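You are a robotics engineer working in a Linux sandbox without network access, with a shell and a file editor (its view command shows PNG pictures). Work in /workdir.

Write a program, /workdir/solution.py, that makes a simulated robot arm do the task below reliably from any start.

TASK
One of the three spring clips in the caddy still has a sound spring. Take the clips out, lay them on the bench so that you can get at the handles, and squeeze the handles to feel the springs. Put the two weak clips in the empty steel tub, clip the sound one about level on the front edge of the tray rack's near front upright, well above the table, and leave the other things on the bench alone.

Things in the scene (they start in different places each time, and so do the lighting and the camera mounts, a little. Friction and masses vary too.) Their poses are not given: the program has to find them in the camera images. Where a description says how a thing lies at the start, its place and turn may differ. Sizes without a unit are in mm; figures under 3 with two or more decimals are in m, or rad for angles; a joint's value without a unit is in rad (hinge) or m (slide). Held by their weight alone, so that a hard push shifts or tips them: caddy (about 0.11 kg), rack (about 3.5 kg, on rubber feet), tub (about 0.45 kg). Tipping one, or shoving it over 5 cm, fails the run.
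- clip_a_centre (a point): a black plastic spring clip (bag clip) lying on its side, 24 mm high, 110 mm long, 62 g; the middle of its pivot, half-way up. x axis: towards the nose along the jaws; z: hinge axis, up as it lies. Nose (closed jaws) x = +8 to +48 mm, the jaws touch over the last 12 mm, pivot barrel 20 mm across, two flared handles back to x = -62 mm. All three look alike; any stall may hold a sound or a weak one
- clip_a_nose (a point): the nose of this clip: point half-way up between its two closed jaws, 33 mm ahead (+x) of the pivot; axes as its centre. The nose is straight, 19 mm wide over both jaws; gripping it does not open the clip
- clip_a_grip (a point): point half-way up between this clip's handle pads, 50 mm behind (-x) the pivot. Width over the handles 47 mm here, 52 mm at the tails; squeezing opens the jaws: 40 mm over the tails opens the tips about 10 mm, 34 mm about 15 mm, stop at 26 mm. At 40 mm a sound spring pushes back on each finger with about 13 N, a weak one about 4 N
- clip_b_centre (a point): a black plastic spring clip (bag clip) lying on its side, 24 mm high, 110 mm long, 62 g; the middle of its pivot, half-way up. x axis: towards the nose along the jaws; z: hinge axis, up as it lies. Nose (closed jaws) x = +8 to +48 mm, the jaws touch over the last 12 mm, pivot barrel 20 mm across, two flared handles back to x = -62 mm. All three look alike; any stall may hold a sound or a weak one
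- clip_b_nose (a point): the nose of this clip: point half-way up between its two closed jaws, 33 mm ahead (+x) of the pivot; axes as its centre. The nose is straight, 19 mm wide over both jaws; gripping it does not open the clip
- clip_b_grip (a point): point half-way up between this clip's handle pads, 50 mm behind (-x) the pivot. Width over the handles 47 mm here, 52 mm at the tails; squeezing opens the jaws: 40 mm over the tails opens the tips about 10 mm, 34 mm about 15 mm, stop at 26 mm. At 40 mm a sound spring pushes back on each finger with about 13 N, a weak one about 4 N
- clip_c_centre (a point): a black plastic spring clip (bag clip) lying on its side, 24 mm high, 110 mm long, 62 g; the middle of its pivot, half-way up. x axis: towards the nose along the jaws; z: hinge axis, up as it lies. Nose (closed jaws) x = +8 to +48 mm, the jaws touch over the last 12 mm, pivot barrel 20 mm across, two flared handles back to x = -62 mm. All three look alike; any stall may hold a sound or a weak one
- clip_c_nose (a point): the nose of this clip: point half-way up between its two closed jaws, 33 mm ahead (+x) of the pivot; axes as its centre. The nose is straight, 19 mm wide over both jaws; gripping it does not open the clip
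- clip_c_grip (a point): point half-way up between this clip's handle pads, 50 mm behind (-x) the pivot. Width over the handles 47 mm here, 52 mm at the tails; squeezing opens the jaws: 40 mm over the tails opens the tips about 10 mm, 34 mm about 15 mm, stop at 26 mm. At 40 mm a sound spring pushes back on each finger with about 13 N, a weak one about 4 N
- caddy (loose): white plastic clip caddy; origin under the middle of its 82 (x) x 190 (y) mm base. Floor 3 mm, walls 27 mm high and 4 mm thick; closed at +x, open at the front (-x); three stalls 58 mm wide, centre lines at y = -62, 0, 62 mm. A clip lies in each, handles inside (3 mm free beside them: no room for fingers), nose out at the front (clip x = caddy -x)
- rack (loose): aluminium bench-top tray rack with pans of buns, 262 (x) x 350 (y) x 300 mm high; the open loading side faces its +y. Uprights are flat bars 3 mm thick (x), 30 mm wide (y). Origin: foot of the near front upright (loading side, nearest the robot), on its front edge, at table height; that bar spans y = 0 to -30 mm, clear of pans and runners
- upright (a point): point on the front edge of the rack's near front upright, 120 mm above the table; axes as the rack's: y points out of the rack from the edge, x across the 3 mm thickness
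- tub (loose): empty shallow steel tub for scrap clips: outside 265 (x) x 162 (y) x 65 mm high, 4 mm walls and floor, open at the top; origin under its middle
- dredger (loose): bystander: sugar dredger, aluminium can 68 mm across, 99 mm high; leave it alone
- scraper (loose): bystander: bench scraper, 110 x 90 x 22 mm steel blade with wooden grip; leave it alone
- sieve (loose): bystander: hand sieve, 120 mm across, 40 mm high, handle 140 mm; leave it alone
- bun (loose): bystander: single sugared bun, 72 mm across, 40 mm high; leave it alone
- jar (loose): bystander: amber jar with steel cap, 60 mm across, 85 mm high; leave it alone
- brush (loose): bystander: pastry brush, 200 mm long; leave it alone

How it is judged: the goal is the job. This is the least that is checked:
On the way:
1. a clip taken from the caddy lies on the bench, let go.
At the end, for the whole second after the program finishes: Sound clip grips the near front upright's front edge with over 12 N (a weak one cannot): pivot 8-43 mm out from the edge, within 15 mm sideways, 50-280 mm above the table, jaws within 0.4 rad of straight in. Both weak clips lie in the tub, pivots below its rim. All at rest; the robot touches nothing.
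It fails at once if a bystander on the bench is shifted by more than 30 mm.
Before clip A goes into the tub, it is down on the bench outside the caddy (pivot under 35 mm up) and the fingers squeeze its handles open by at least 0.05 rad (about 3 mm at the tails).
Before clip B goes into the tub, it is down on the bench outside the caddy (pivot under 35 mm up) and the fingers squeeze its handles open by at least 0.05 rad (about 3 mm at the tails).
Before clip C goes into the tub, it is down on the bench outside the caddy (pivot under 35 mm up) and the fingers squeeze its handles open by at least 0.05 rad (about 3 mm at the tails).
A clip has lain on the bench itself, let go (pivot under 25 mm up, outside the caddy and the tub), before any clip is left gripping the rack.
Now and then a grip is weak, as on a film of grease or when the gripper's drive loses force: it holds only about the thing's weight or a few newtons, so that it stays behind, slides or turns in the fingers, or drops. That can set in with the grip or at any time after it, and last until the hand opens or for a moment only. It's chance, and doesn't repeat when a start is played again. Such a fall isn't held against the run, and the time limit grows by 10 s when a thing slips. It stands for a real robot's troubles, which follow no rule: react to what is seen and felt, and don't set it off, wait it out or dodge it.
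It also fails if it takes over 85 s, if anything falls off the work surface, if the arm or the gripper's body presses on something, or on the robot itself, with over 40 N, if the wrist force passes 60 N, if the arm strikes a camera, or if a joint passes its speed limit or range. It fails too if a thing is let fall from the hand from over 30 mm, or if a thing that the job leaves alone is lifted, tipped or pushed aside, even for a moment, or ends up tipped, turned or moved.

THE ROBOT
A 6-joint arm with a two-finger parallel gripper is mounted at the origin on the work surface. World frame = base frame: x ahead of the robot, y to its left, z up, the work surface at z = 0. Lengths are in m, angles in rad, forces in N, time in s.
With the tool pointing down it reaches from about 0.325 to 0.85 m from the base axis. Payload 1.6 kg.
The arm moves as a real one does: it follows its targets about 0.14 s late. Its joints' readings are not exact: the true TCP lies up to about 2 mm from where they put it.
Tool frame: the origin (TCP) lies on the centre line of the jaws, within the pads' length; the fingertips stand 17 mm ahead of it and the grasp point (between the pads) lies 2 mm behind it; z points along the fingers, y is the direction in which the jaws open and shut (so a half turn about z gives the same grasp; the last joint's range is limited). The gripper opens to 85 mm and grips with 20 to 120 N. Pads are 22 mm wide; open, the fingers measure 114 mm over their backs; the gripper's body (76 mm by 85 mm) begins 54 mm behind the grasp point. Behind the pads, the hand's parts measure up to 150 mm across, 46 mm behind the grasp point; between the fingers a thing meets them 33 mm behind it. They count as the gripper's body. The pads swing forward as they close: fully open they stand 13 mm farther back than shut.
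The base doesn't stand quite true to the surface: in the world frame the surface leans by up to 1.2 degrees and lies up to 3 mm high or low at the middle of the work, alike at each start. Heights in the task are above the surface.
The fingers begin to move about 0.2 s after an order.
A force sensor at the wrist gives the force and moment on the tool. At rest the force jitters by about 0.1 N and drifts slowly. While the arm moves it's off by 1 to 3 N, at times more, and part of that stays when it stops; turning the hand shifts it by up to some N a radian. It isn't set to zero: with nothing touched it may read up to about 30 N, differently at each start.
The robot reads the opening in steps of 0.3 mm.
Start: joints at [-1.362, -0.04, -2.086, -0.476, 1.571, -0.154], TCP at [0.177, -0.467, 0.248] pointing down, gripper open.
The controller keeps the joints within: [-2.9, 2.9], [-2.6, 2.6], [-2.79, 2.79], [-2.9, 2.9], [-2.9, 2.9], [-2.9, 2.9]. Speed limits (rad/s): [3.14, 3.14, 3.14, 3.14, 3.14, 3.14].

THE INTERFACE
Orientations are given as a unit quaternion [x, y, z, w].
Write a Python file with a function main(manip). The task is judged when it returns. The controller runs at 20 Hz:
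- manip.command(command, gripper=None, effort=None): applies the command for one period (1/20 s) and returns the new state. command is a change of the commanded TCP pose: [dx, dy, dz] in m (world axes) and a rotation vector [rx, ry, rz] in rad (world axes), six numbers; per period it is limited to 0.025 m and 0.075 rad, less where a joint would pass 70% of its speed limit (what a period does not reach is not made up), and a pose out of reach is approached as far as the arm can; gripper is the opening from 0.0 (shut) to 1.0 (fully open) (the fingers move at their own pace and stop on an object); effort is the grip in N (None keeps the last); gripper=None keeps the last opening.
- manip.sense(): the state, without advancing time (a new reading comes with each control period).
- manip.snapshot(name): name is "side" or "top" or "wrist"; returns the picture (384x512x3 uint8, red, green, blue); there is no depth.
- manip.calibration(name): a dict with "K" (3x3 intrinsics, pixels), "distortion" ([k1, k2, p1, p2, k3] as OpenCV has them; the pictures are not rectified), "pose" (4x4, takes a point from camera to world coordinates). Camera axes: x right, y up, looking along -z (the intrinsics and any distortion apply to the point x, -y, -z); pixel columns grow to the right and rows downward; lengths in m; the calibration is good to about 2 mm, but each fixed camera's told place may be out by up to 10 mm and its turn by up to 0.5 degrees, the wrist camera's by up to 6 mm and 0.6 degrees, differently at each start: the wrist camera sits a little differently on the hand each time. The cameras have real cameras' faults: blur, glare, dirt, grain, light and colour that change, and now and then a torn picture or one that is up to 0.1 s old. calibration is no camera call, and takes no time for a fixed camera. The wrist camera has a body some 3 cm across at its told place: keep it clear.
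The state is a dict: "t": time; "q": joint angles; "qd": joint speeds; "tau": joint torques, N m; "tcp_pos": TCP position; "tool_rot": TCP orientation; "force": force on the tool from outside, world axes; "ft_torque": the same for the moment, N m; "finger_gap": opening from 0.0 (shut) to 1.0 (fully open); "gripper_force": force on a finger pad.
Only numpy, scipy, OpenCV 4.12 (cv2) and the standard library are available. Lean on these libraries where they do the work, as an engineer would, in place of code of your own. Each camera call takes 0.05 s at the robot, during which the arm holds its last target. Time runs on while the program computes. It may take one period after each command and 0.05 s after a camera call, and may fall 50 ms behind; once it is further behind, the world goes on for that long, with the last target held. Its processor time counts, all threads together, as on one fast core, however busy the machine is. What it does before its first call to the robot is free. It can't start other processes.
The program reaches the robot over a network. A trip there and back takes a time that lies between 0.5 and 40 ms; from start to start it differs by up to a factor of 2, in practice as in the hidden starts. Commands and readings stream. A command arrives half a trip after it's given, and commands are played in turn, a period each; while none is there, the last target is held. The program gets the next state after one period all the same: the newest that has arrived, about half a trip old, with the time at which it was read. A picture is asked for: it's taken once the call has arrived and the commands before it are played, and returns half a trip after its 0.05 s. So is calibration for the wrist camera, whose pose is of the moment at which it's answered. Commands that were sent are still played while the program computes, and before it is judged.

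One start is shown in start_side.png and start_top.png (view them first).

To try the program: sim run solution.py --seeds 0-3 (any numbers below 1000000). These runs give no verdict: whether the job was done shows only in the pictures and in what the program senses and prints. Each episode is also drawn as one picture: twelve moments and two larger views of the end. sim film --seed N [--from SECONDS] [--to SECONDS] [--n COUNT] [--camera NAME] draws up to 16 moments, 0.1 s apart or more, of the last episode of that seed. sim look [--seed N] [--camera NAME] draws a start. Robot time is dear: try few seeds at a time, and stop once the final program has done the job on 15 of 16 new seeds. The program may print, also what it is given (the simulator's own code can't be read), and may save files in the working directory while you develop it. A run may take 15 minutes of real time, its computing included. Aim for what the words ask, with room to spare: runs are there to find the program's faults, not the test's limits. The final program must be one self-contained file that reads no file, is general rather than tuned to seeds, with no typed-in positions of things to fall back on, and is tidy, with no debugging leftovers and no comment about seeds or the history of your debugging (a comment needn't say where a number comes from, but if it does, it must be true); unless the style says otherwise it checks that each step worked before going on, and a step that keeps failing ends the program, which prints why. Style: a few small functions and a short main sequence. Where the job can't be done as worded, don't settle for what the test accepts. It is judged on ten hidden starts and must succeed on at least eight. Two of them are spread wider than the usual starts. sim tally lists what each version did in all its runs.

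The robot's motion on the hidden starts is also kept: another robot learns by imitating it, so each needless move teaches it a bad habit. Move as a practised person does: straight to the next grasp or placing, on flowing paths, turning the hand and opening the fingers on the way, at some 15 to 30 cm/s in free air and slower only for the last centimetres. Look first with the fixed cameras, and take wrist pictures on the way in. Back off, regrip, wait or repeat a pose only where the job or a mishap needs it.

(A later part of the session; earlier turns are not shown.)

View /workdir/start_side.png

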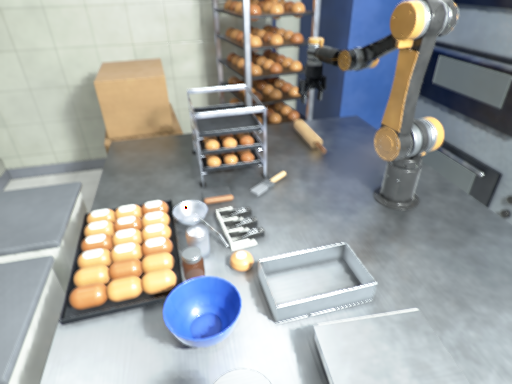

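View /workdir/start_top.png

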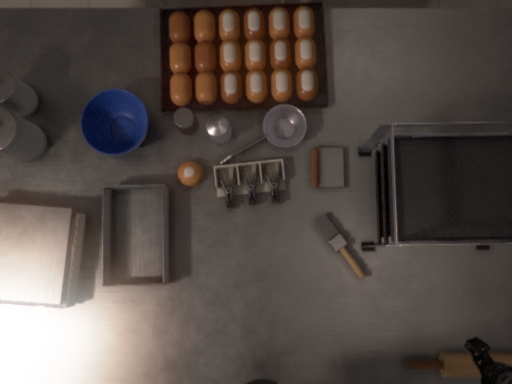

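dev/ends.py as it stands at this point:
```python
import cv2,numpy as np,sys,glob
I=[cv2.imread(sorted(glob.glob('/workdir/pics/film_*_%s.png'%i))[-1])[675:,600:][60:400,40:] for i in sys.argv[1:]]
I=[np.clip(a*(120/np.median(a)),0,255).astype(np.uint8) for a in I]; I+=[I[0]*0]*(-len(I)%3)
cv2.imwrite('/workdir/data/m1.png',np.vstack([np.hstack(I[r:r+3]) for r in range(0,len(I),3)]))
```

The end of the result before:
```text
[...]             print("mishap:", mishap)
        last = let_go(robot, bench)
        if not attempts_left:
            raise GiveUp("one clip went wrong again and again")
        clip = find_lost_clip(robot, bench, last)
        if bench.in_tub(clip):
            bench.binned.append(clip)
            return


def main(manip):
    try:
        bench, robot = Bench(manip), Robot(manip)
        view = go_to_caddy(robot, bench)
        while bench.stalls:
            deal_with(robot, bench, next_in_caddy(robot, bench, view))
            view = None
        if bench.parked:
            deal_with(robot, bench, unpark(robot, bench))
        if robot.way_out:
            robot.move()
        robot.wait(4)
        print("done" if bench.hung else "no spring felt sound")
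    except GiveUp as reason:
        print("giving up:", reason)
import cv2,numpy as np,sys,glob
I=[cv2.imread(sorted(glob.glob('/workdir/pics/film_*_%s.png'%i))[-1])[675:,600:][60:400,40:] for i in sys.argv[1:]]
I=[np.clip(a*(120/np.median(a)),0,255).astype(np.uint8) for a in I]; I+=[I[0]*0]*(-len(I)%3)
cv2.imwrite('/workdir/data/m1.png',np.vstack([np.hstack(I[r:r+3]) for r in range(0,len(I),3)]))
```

```bash
cd /workdir && sim run solution.py --seeds 208-215 2>&1 | tail -120; python3 dev/ends.py 200 201 202 203 204 205 206 207
```

View /workdir/data/m1.png

```text
seed 208: ran (38.33 s, 0.63 s of it while the program computed)
  peaks (forces smoothed over 0.04 s; joint_speed as a share of its limit): {'wrist_N': 10.98, 'joint_speed': 0.56}
  printed:
    the spring pushes back with 10.8 N
    the spring pushes back with 2.9 N
    the spring pushes back with 2.9 N
    done
seed 209: ran (38.53 s, 0.62 s of it while the program computed)
  peaks (forces smoothed over 0.04 s; joint_speed as a share of its limit): {'wrist_N': 9.1, 'joint_speed': 0.55}
  printed:
    the spring pushes back with 11.1 N
    the spring pushes back with 2.9 N
    the spring pushes back with 2.8 N
    done
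seed 210: ran (36.08 s, 0.62 s of it while the program computed)
  peaks (forces smoothed over 0.04 s; joint_speed as a share of its limit): {'wrist_N': 7.65, 'joint_speed': 0.46}
  printed:
    the spring pushes back with 2.6 N
    the spring pushes back with 2.5 N
    the spring pushes back with 10.9 N
    done
seed 211: ran (34.82 s, 0.64 s of it while the program computed)
  peaks (forces smoothed over 0.04 s; joint_speed as a share of its limit): {'wrist_N': 7.85, 'joint_speed': 0.57}
  printed:
    the spring pushes back with 2.6 N
    the spring pushes back with 10.7 N
    the spring pushes back with 2.8 N
    done
seed 212: ran (37.12 s, 0.59 s of it while the program computed)
  peaks (forces smoothed over 0.04 s; joint_speed as a share of its limit): {'wrist_N': 8.07, 'joint_speed': 0.54}
  printed:
    the spring pushes back with 2.5 N
    the spring pushes back with 10.7 N
    the spring pushes back with 2.6 N
    done
seed 213: ran (39.07 s, 0.6 s of it while the program computed)
  peaks (forces smoothed over 0.04 s; joint_speed as a share of its limit): {'wrist_N': 6.33, 'joint_speed': 0.43}
  printed:
    the spring pushes back with 2.6 N
    the spring pushes back with 2.6 N
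    the spring pushes back with 10.6 N
    done
seed 214: ran (34.16 s, 0.68 s of it while the program computed)
  peaks (forces smoothed over 0.04 s; joint_speed as a share of its limit): {'wrist_N': 7.57, 'joint_speed': 0.56}
  printed:
    the spring pushes back with 10.9 N
    the spring pushes back with 2.8 N
    the spring pushes back with 2.7 N
    done
seed 215: ran (38.17 s, 0.61 s of it while the program computed)
  peaks (forces smoothed over 0.04 s; joint_speed as a share of its limit): {'wrist_N': 8.41, 'joint_speed': 0.53}
  printed:
    the spring pushes back with 2.6 N
    the spring pushes back with 2.8 N
    the spring pushes back with 10.7 N
    done
seed 208 drawn, picture: /workdir/pics/film_84_208.png
seed 209 drawn, picture: /workdir/pics/film_84_209.png
seed 210 drawn, picture: /workdir/pics/film_84_210.png
seed 211 drawn, picture: /workdir/pics/film_84_211.png
seed 212 drawn, picture: /workdir/pics/film_84_212.png
seed 213 drawn, picture: /workdir/pics/film_84_213.png
seed 214 drawn, picture: /workdir/pics/film_84_214.png
seed 215 drawn, picture: /workdir/pics/film_84_215.png
8 run
```

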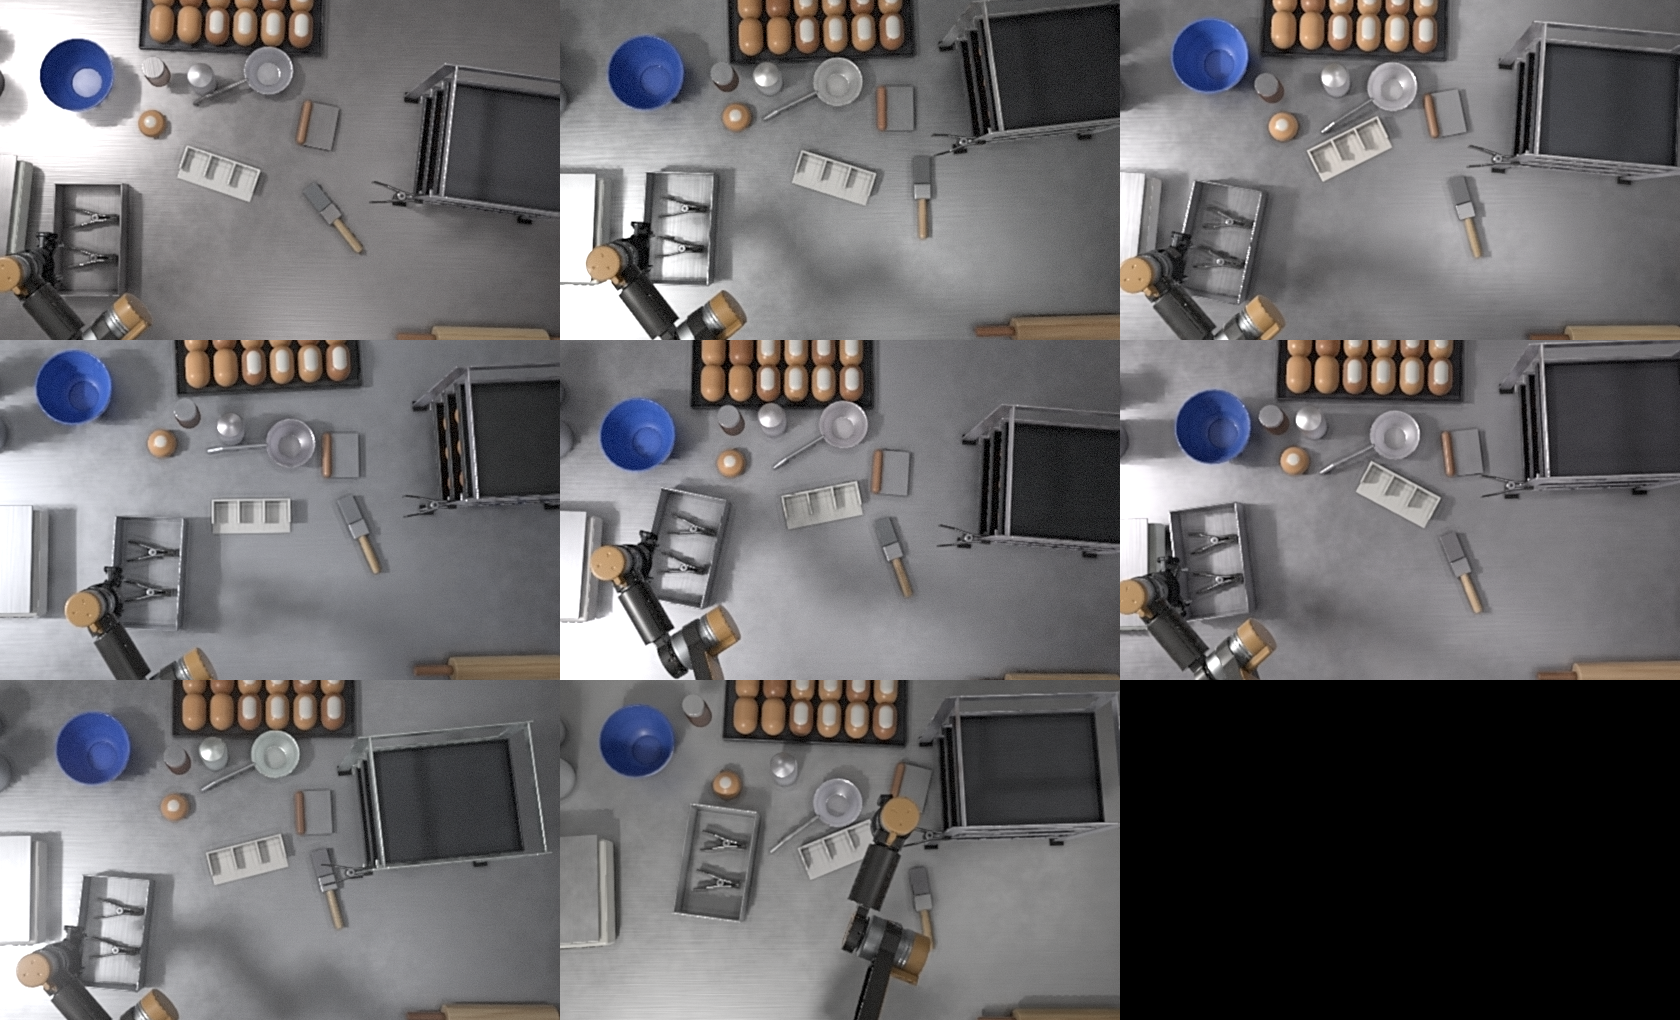

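```bash
cd /workdir && python3 dev/ends.py 208 209 210 211 212 213 214 215; python3 - <<'E'
import cv2,glob,numpy as np
I=[cv2.imread(sorted(glob.glob('/workdir/pics/film_*_%d.png'%i))[-1])[675:,:600] for i in range(200,216)]
print(I[0].shape)
I=[cv2.resize(np.clip(a*(120/np.median(a)),0,255).astype(np.uint8),(500,375),interpolation=cv2.INTER_AREA) for a in I]
cv2.imwrite('/workdir/data/m2.png',np.vstack([np.hstack(I[r:r+4]) for r in range(0,16,4)]))
E
sim tally | tail -20
```

View /workdir/data/m1.png

View /workdir/data/m2.png

```text
(450, 600, 3)
versions 1-3: 27 runs
version 4, dev/log.py: 1 runs, on seeds 0; peak wrist force 12 N, highest fall 0 mm, largest shift of a thing to be left alone 0 mm
version 5, dev/log.py: 4 runs, on seeds 2-5; peak wrist force 65 N, highest fall 4 mm, largest shift of a thing to be left alone 0 mm
version 6, dev/log.py: 5 runs, on seeds 3,6,8,11; peak wrist force 15 N, highest fall 0 mm, largest shift of a thing to be left alone 0 mm
version 7, dev/inject.py: 6 runs, on seeds 7,9,12-14; peak wrist force 64 N, highest fall 110 mm, largest shift of a thing to be left alone 13 mm
version 8, dev/inject.py: 2 runs, on seeds 15-16; peak wrist force 29 N, highest fall 1 mm, largest shift of a thing to be left alone 47 mm
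version 9, dev/inject.py: 1 runs, on seeds 15; peak wrist force 6 N, highest fall 3 mm, largest shift of a thing to be left alone 18 mm
version 10, dev/log.py: 6 runs, on seeds 17-22; peak wrist force 11 N, highest fall 0 mm, largest shift of a thing to be left alone 0 mm
version 11, dev/inject.py: 2 runs, on seeds 15,23; peak wrist force 15 N, highest fall 2 mm, largest shift of a thing to be left alone 12 mm
version 12, solution.py: 8 runs, on seeds 100-107; peak wrist force 13 N, highest fall 0 mm, largest shift of a thing to be left alone 0 mm
version 13, dev/meas.py: 1 runs, on seeds 101; peak wrist force 10 N, highest fall 0 mm, largest shift of a thing to be left alone 0 mm
version 14, dev/meas.py: 5 runs, on seeds 30-33; peak wrist force 9 N, highest fall 0 mm, largest shift of a thing to be left alone 0 mm
version 15, solution.py as it stands: 16 runs, on seeds 200-215; peak wrist force 13 N, highest fall 0 mm, largest shift of a thing to be left alone 0 mm
```

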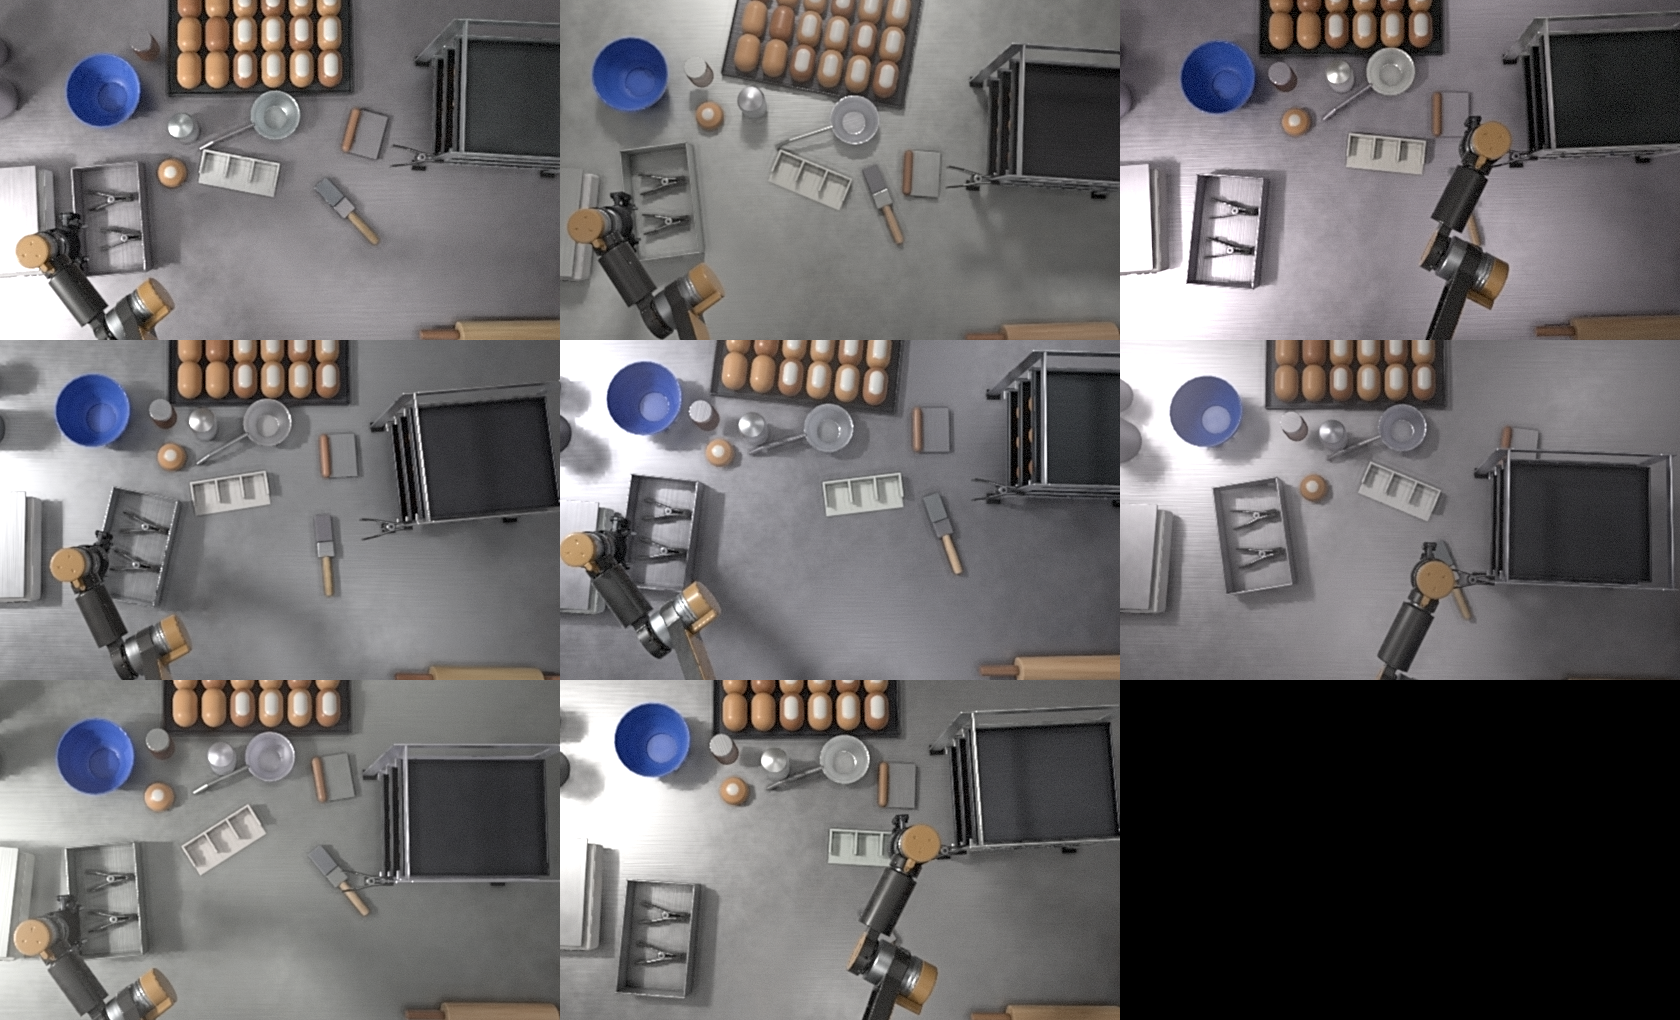

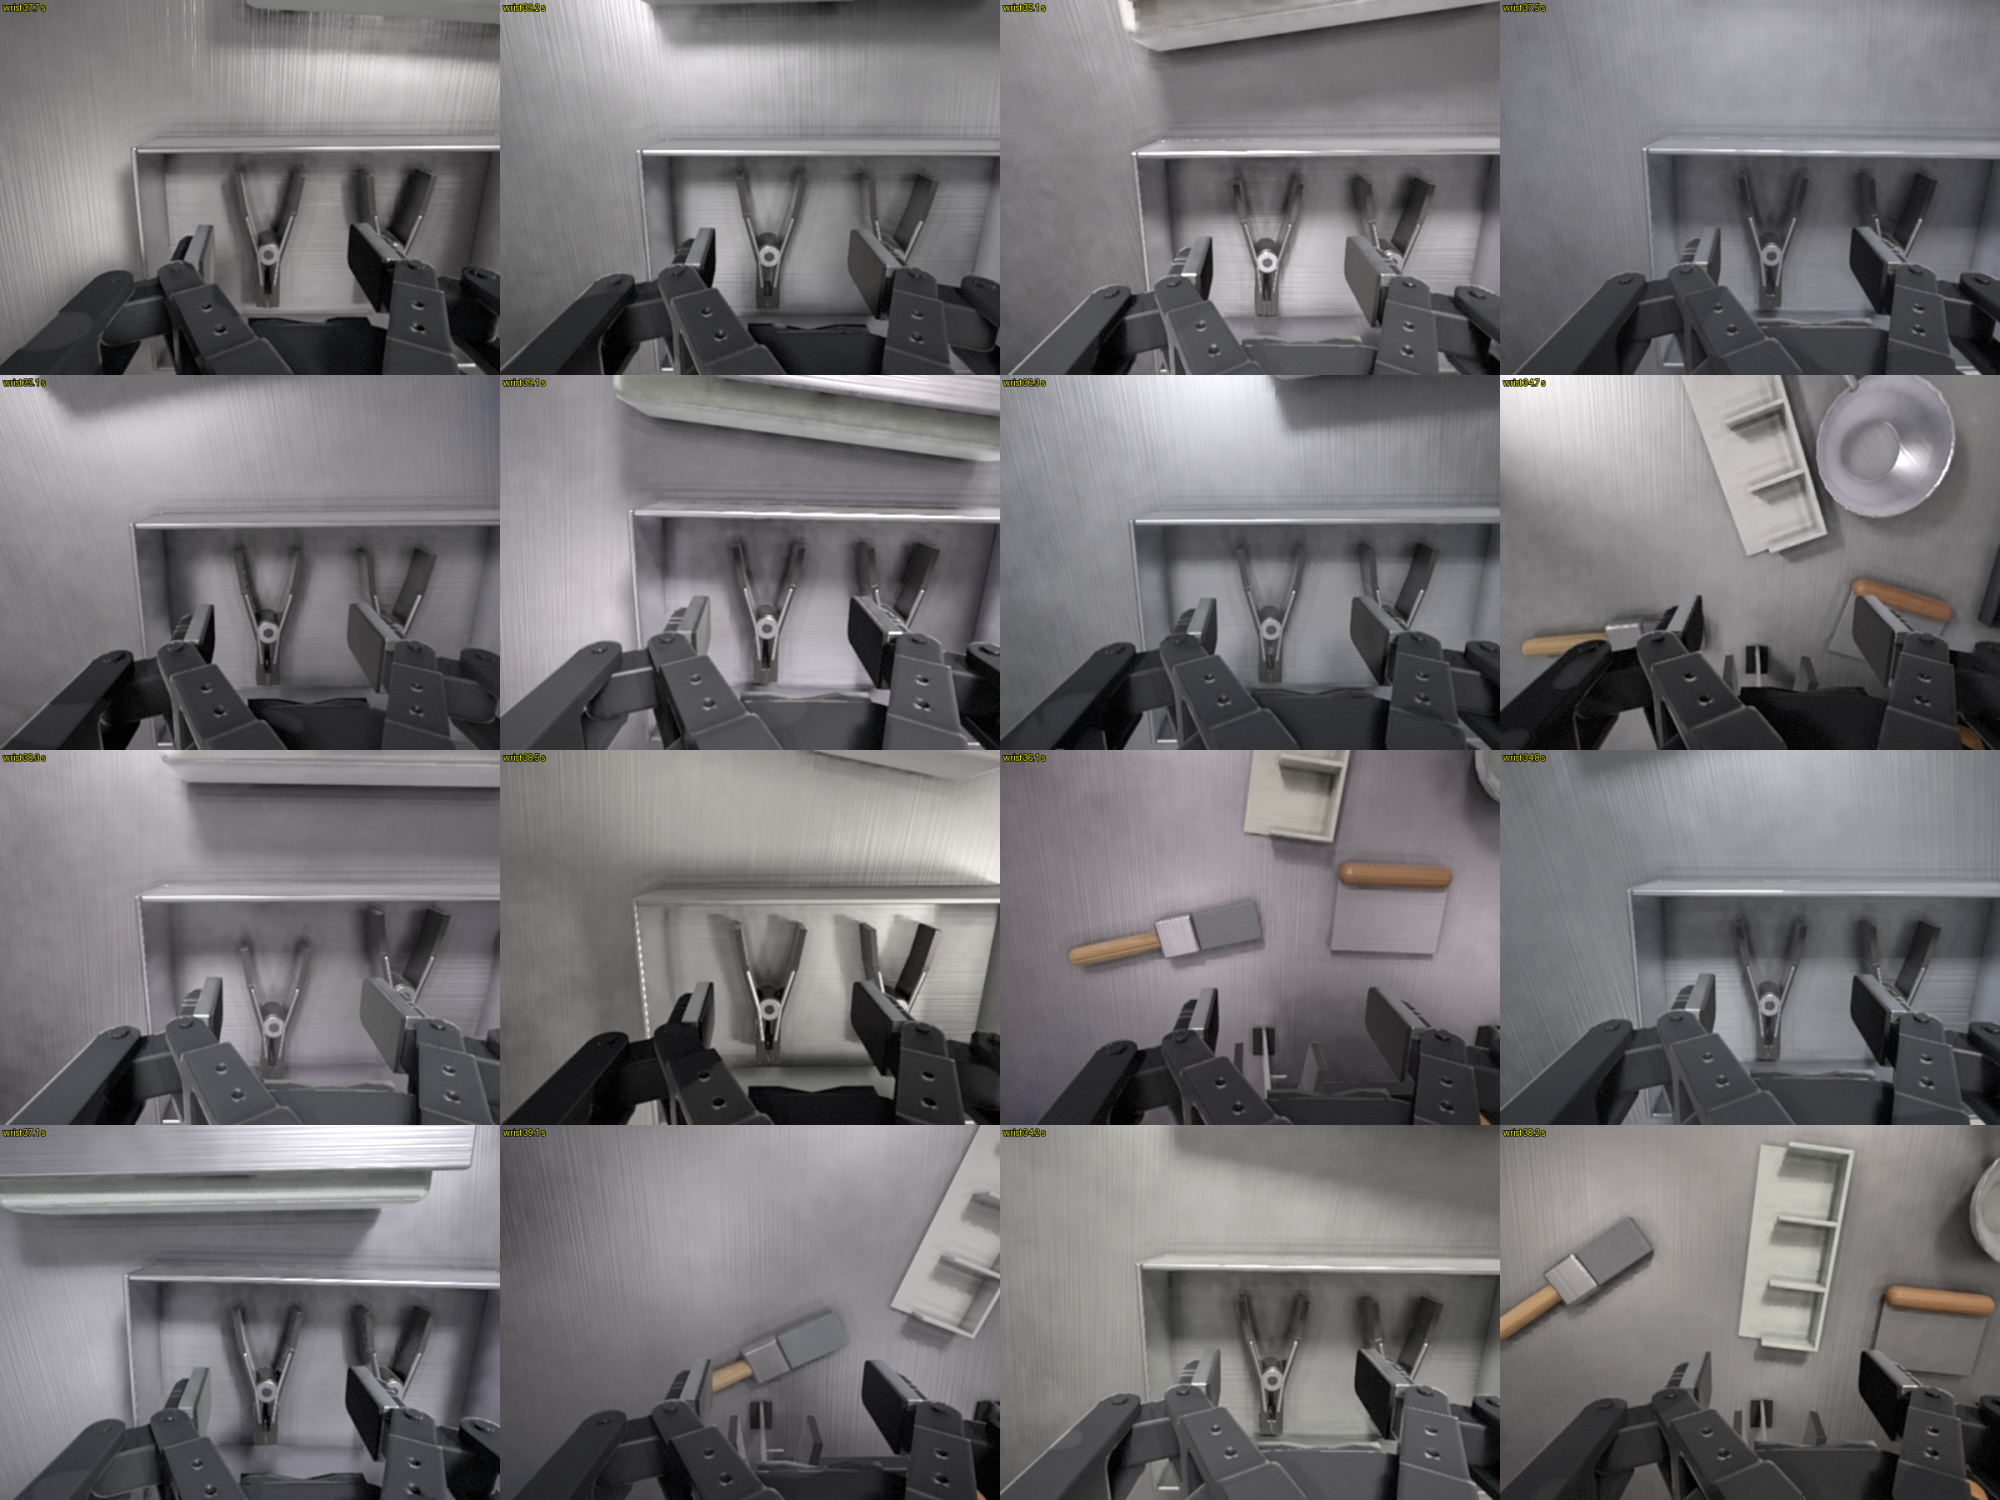

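```bash
cd /workdir && rm -rf __pycache__ && md5sum solution.py && sim tally | head -8; grep -nE "seed|open\(|debug" solution.py
```

```text
3ed93bd4dae93ef5ffc733ee29e12f22  solution.py
versions 1-3: 27 runs
version 4, dev/log.py: 1 runs, on seeds 0; peak wrist force 12 N, highest fall 0 mm, largest shift of a thing to be left alone 0 mm
version 5, dev/log.py: 4 runs, on seeds 2-5; peak wrist force 65 N, highest fall 4 mm, largest shift of a thing to be left alone 0 mm
version 6, dev/log.py: 5 runs, on seeds 3,6,8,11; peak wrist force 15 N, highest fall 0 mm, largest shift of a thing to be left alone 0 mm
version 7, dev/inject.py: 6 runs, on seeds 7,9,12-14; peak wrist force 64 N, highest fall 110 mm, largest shift of a thing to be left alone 13 mm
version 8, dev/inject.py: 2 runs, on seeds 15-16; peak wrist force 29 N, highest fall 1 mm, largest shift of a thing to be left alone 47 mm
version 9, dev/inject.py: 1 runs, on seeds 15; peak wrist force 6 N, highest fall 3 mm, largest shift of a thing to be left alone 18 mm
version 10, dev/log.py: 6 runs, on seeds 17-22; peak wrist force 11 N, highest fall 0 mm, largest shift of a thing to be left alone 0 mm
```

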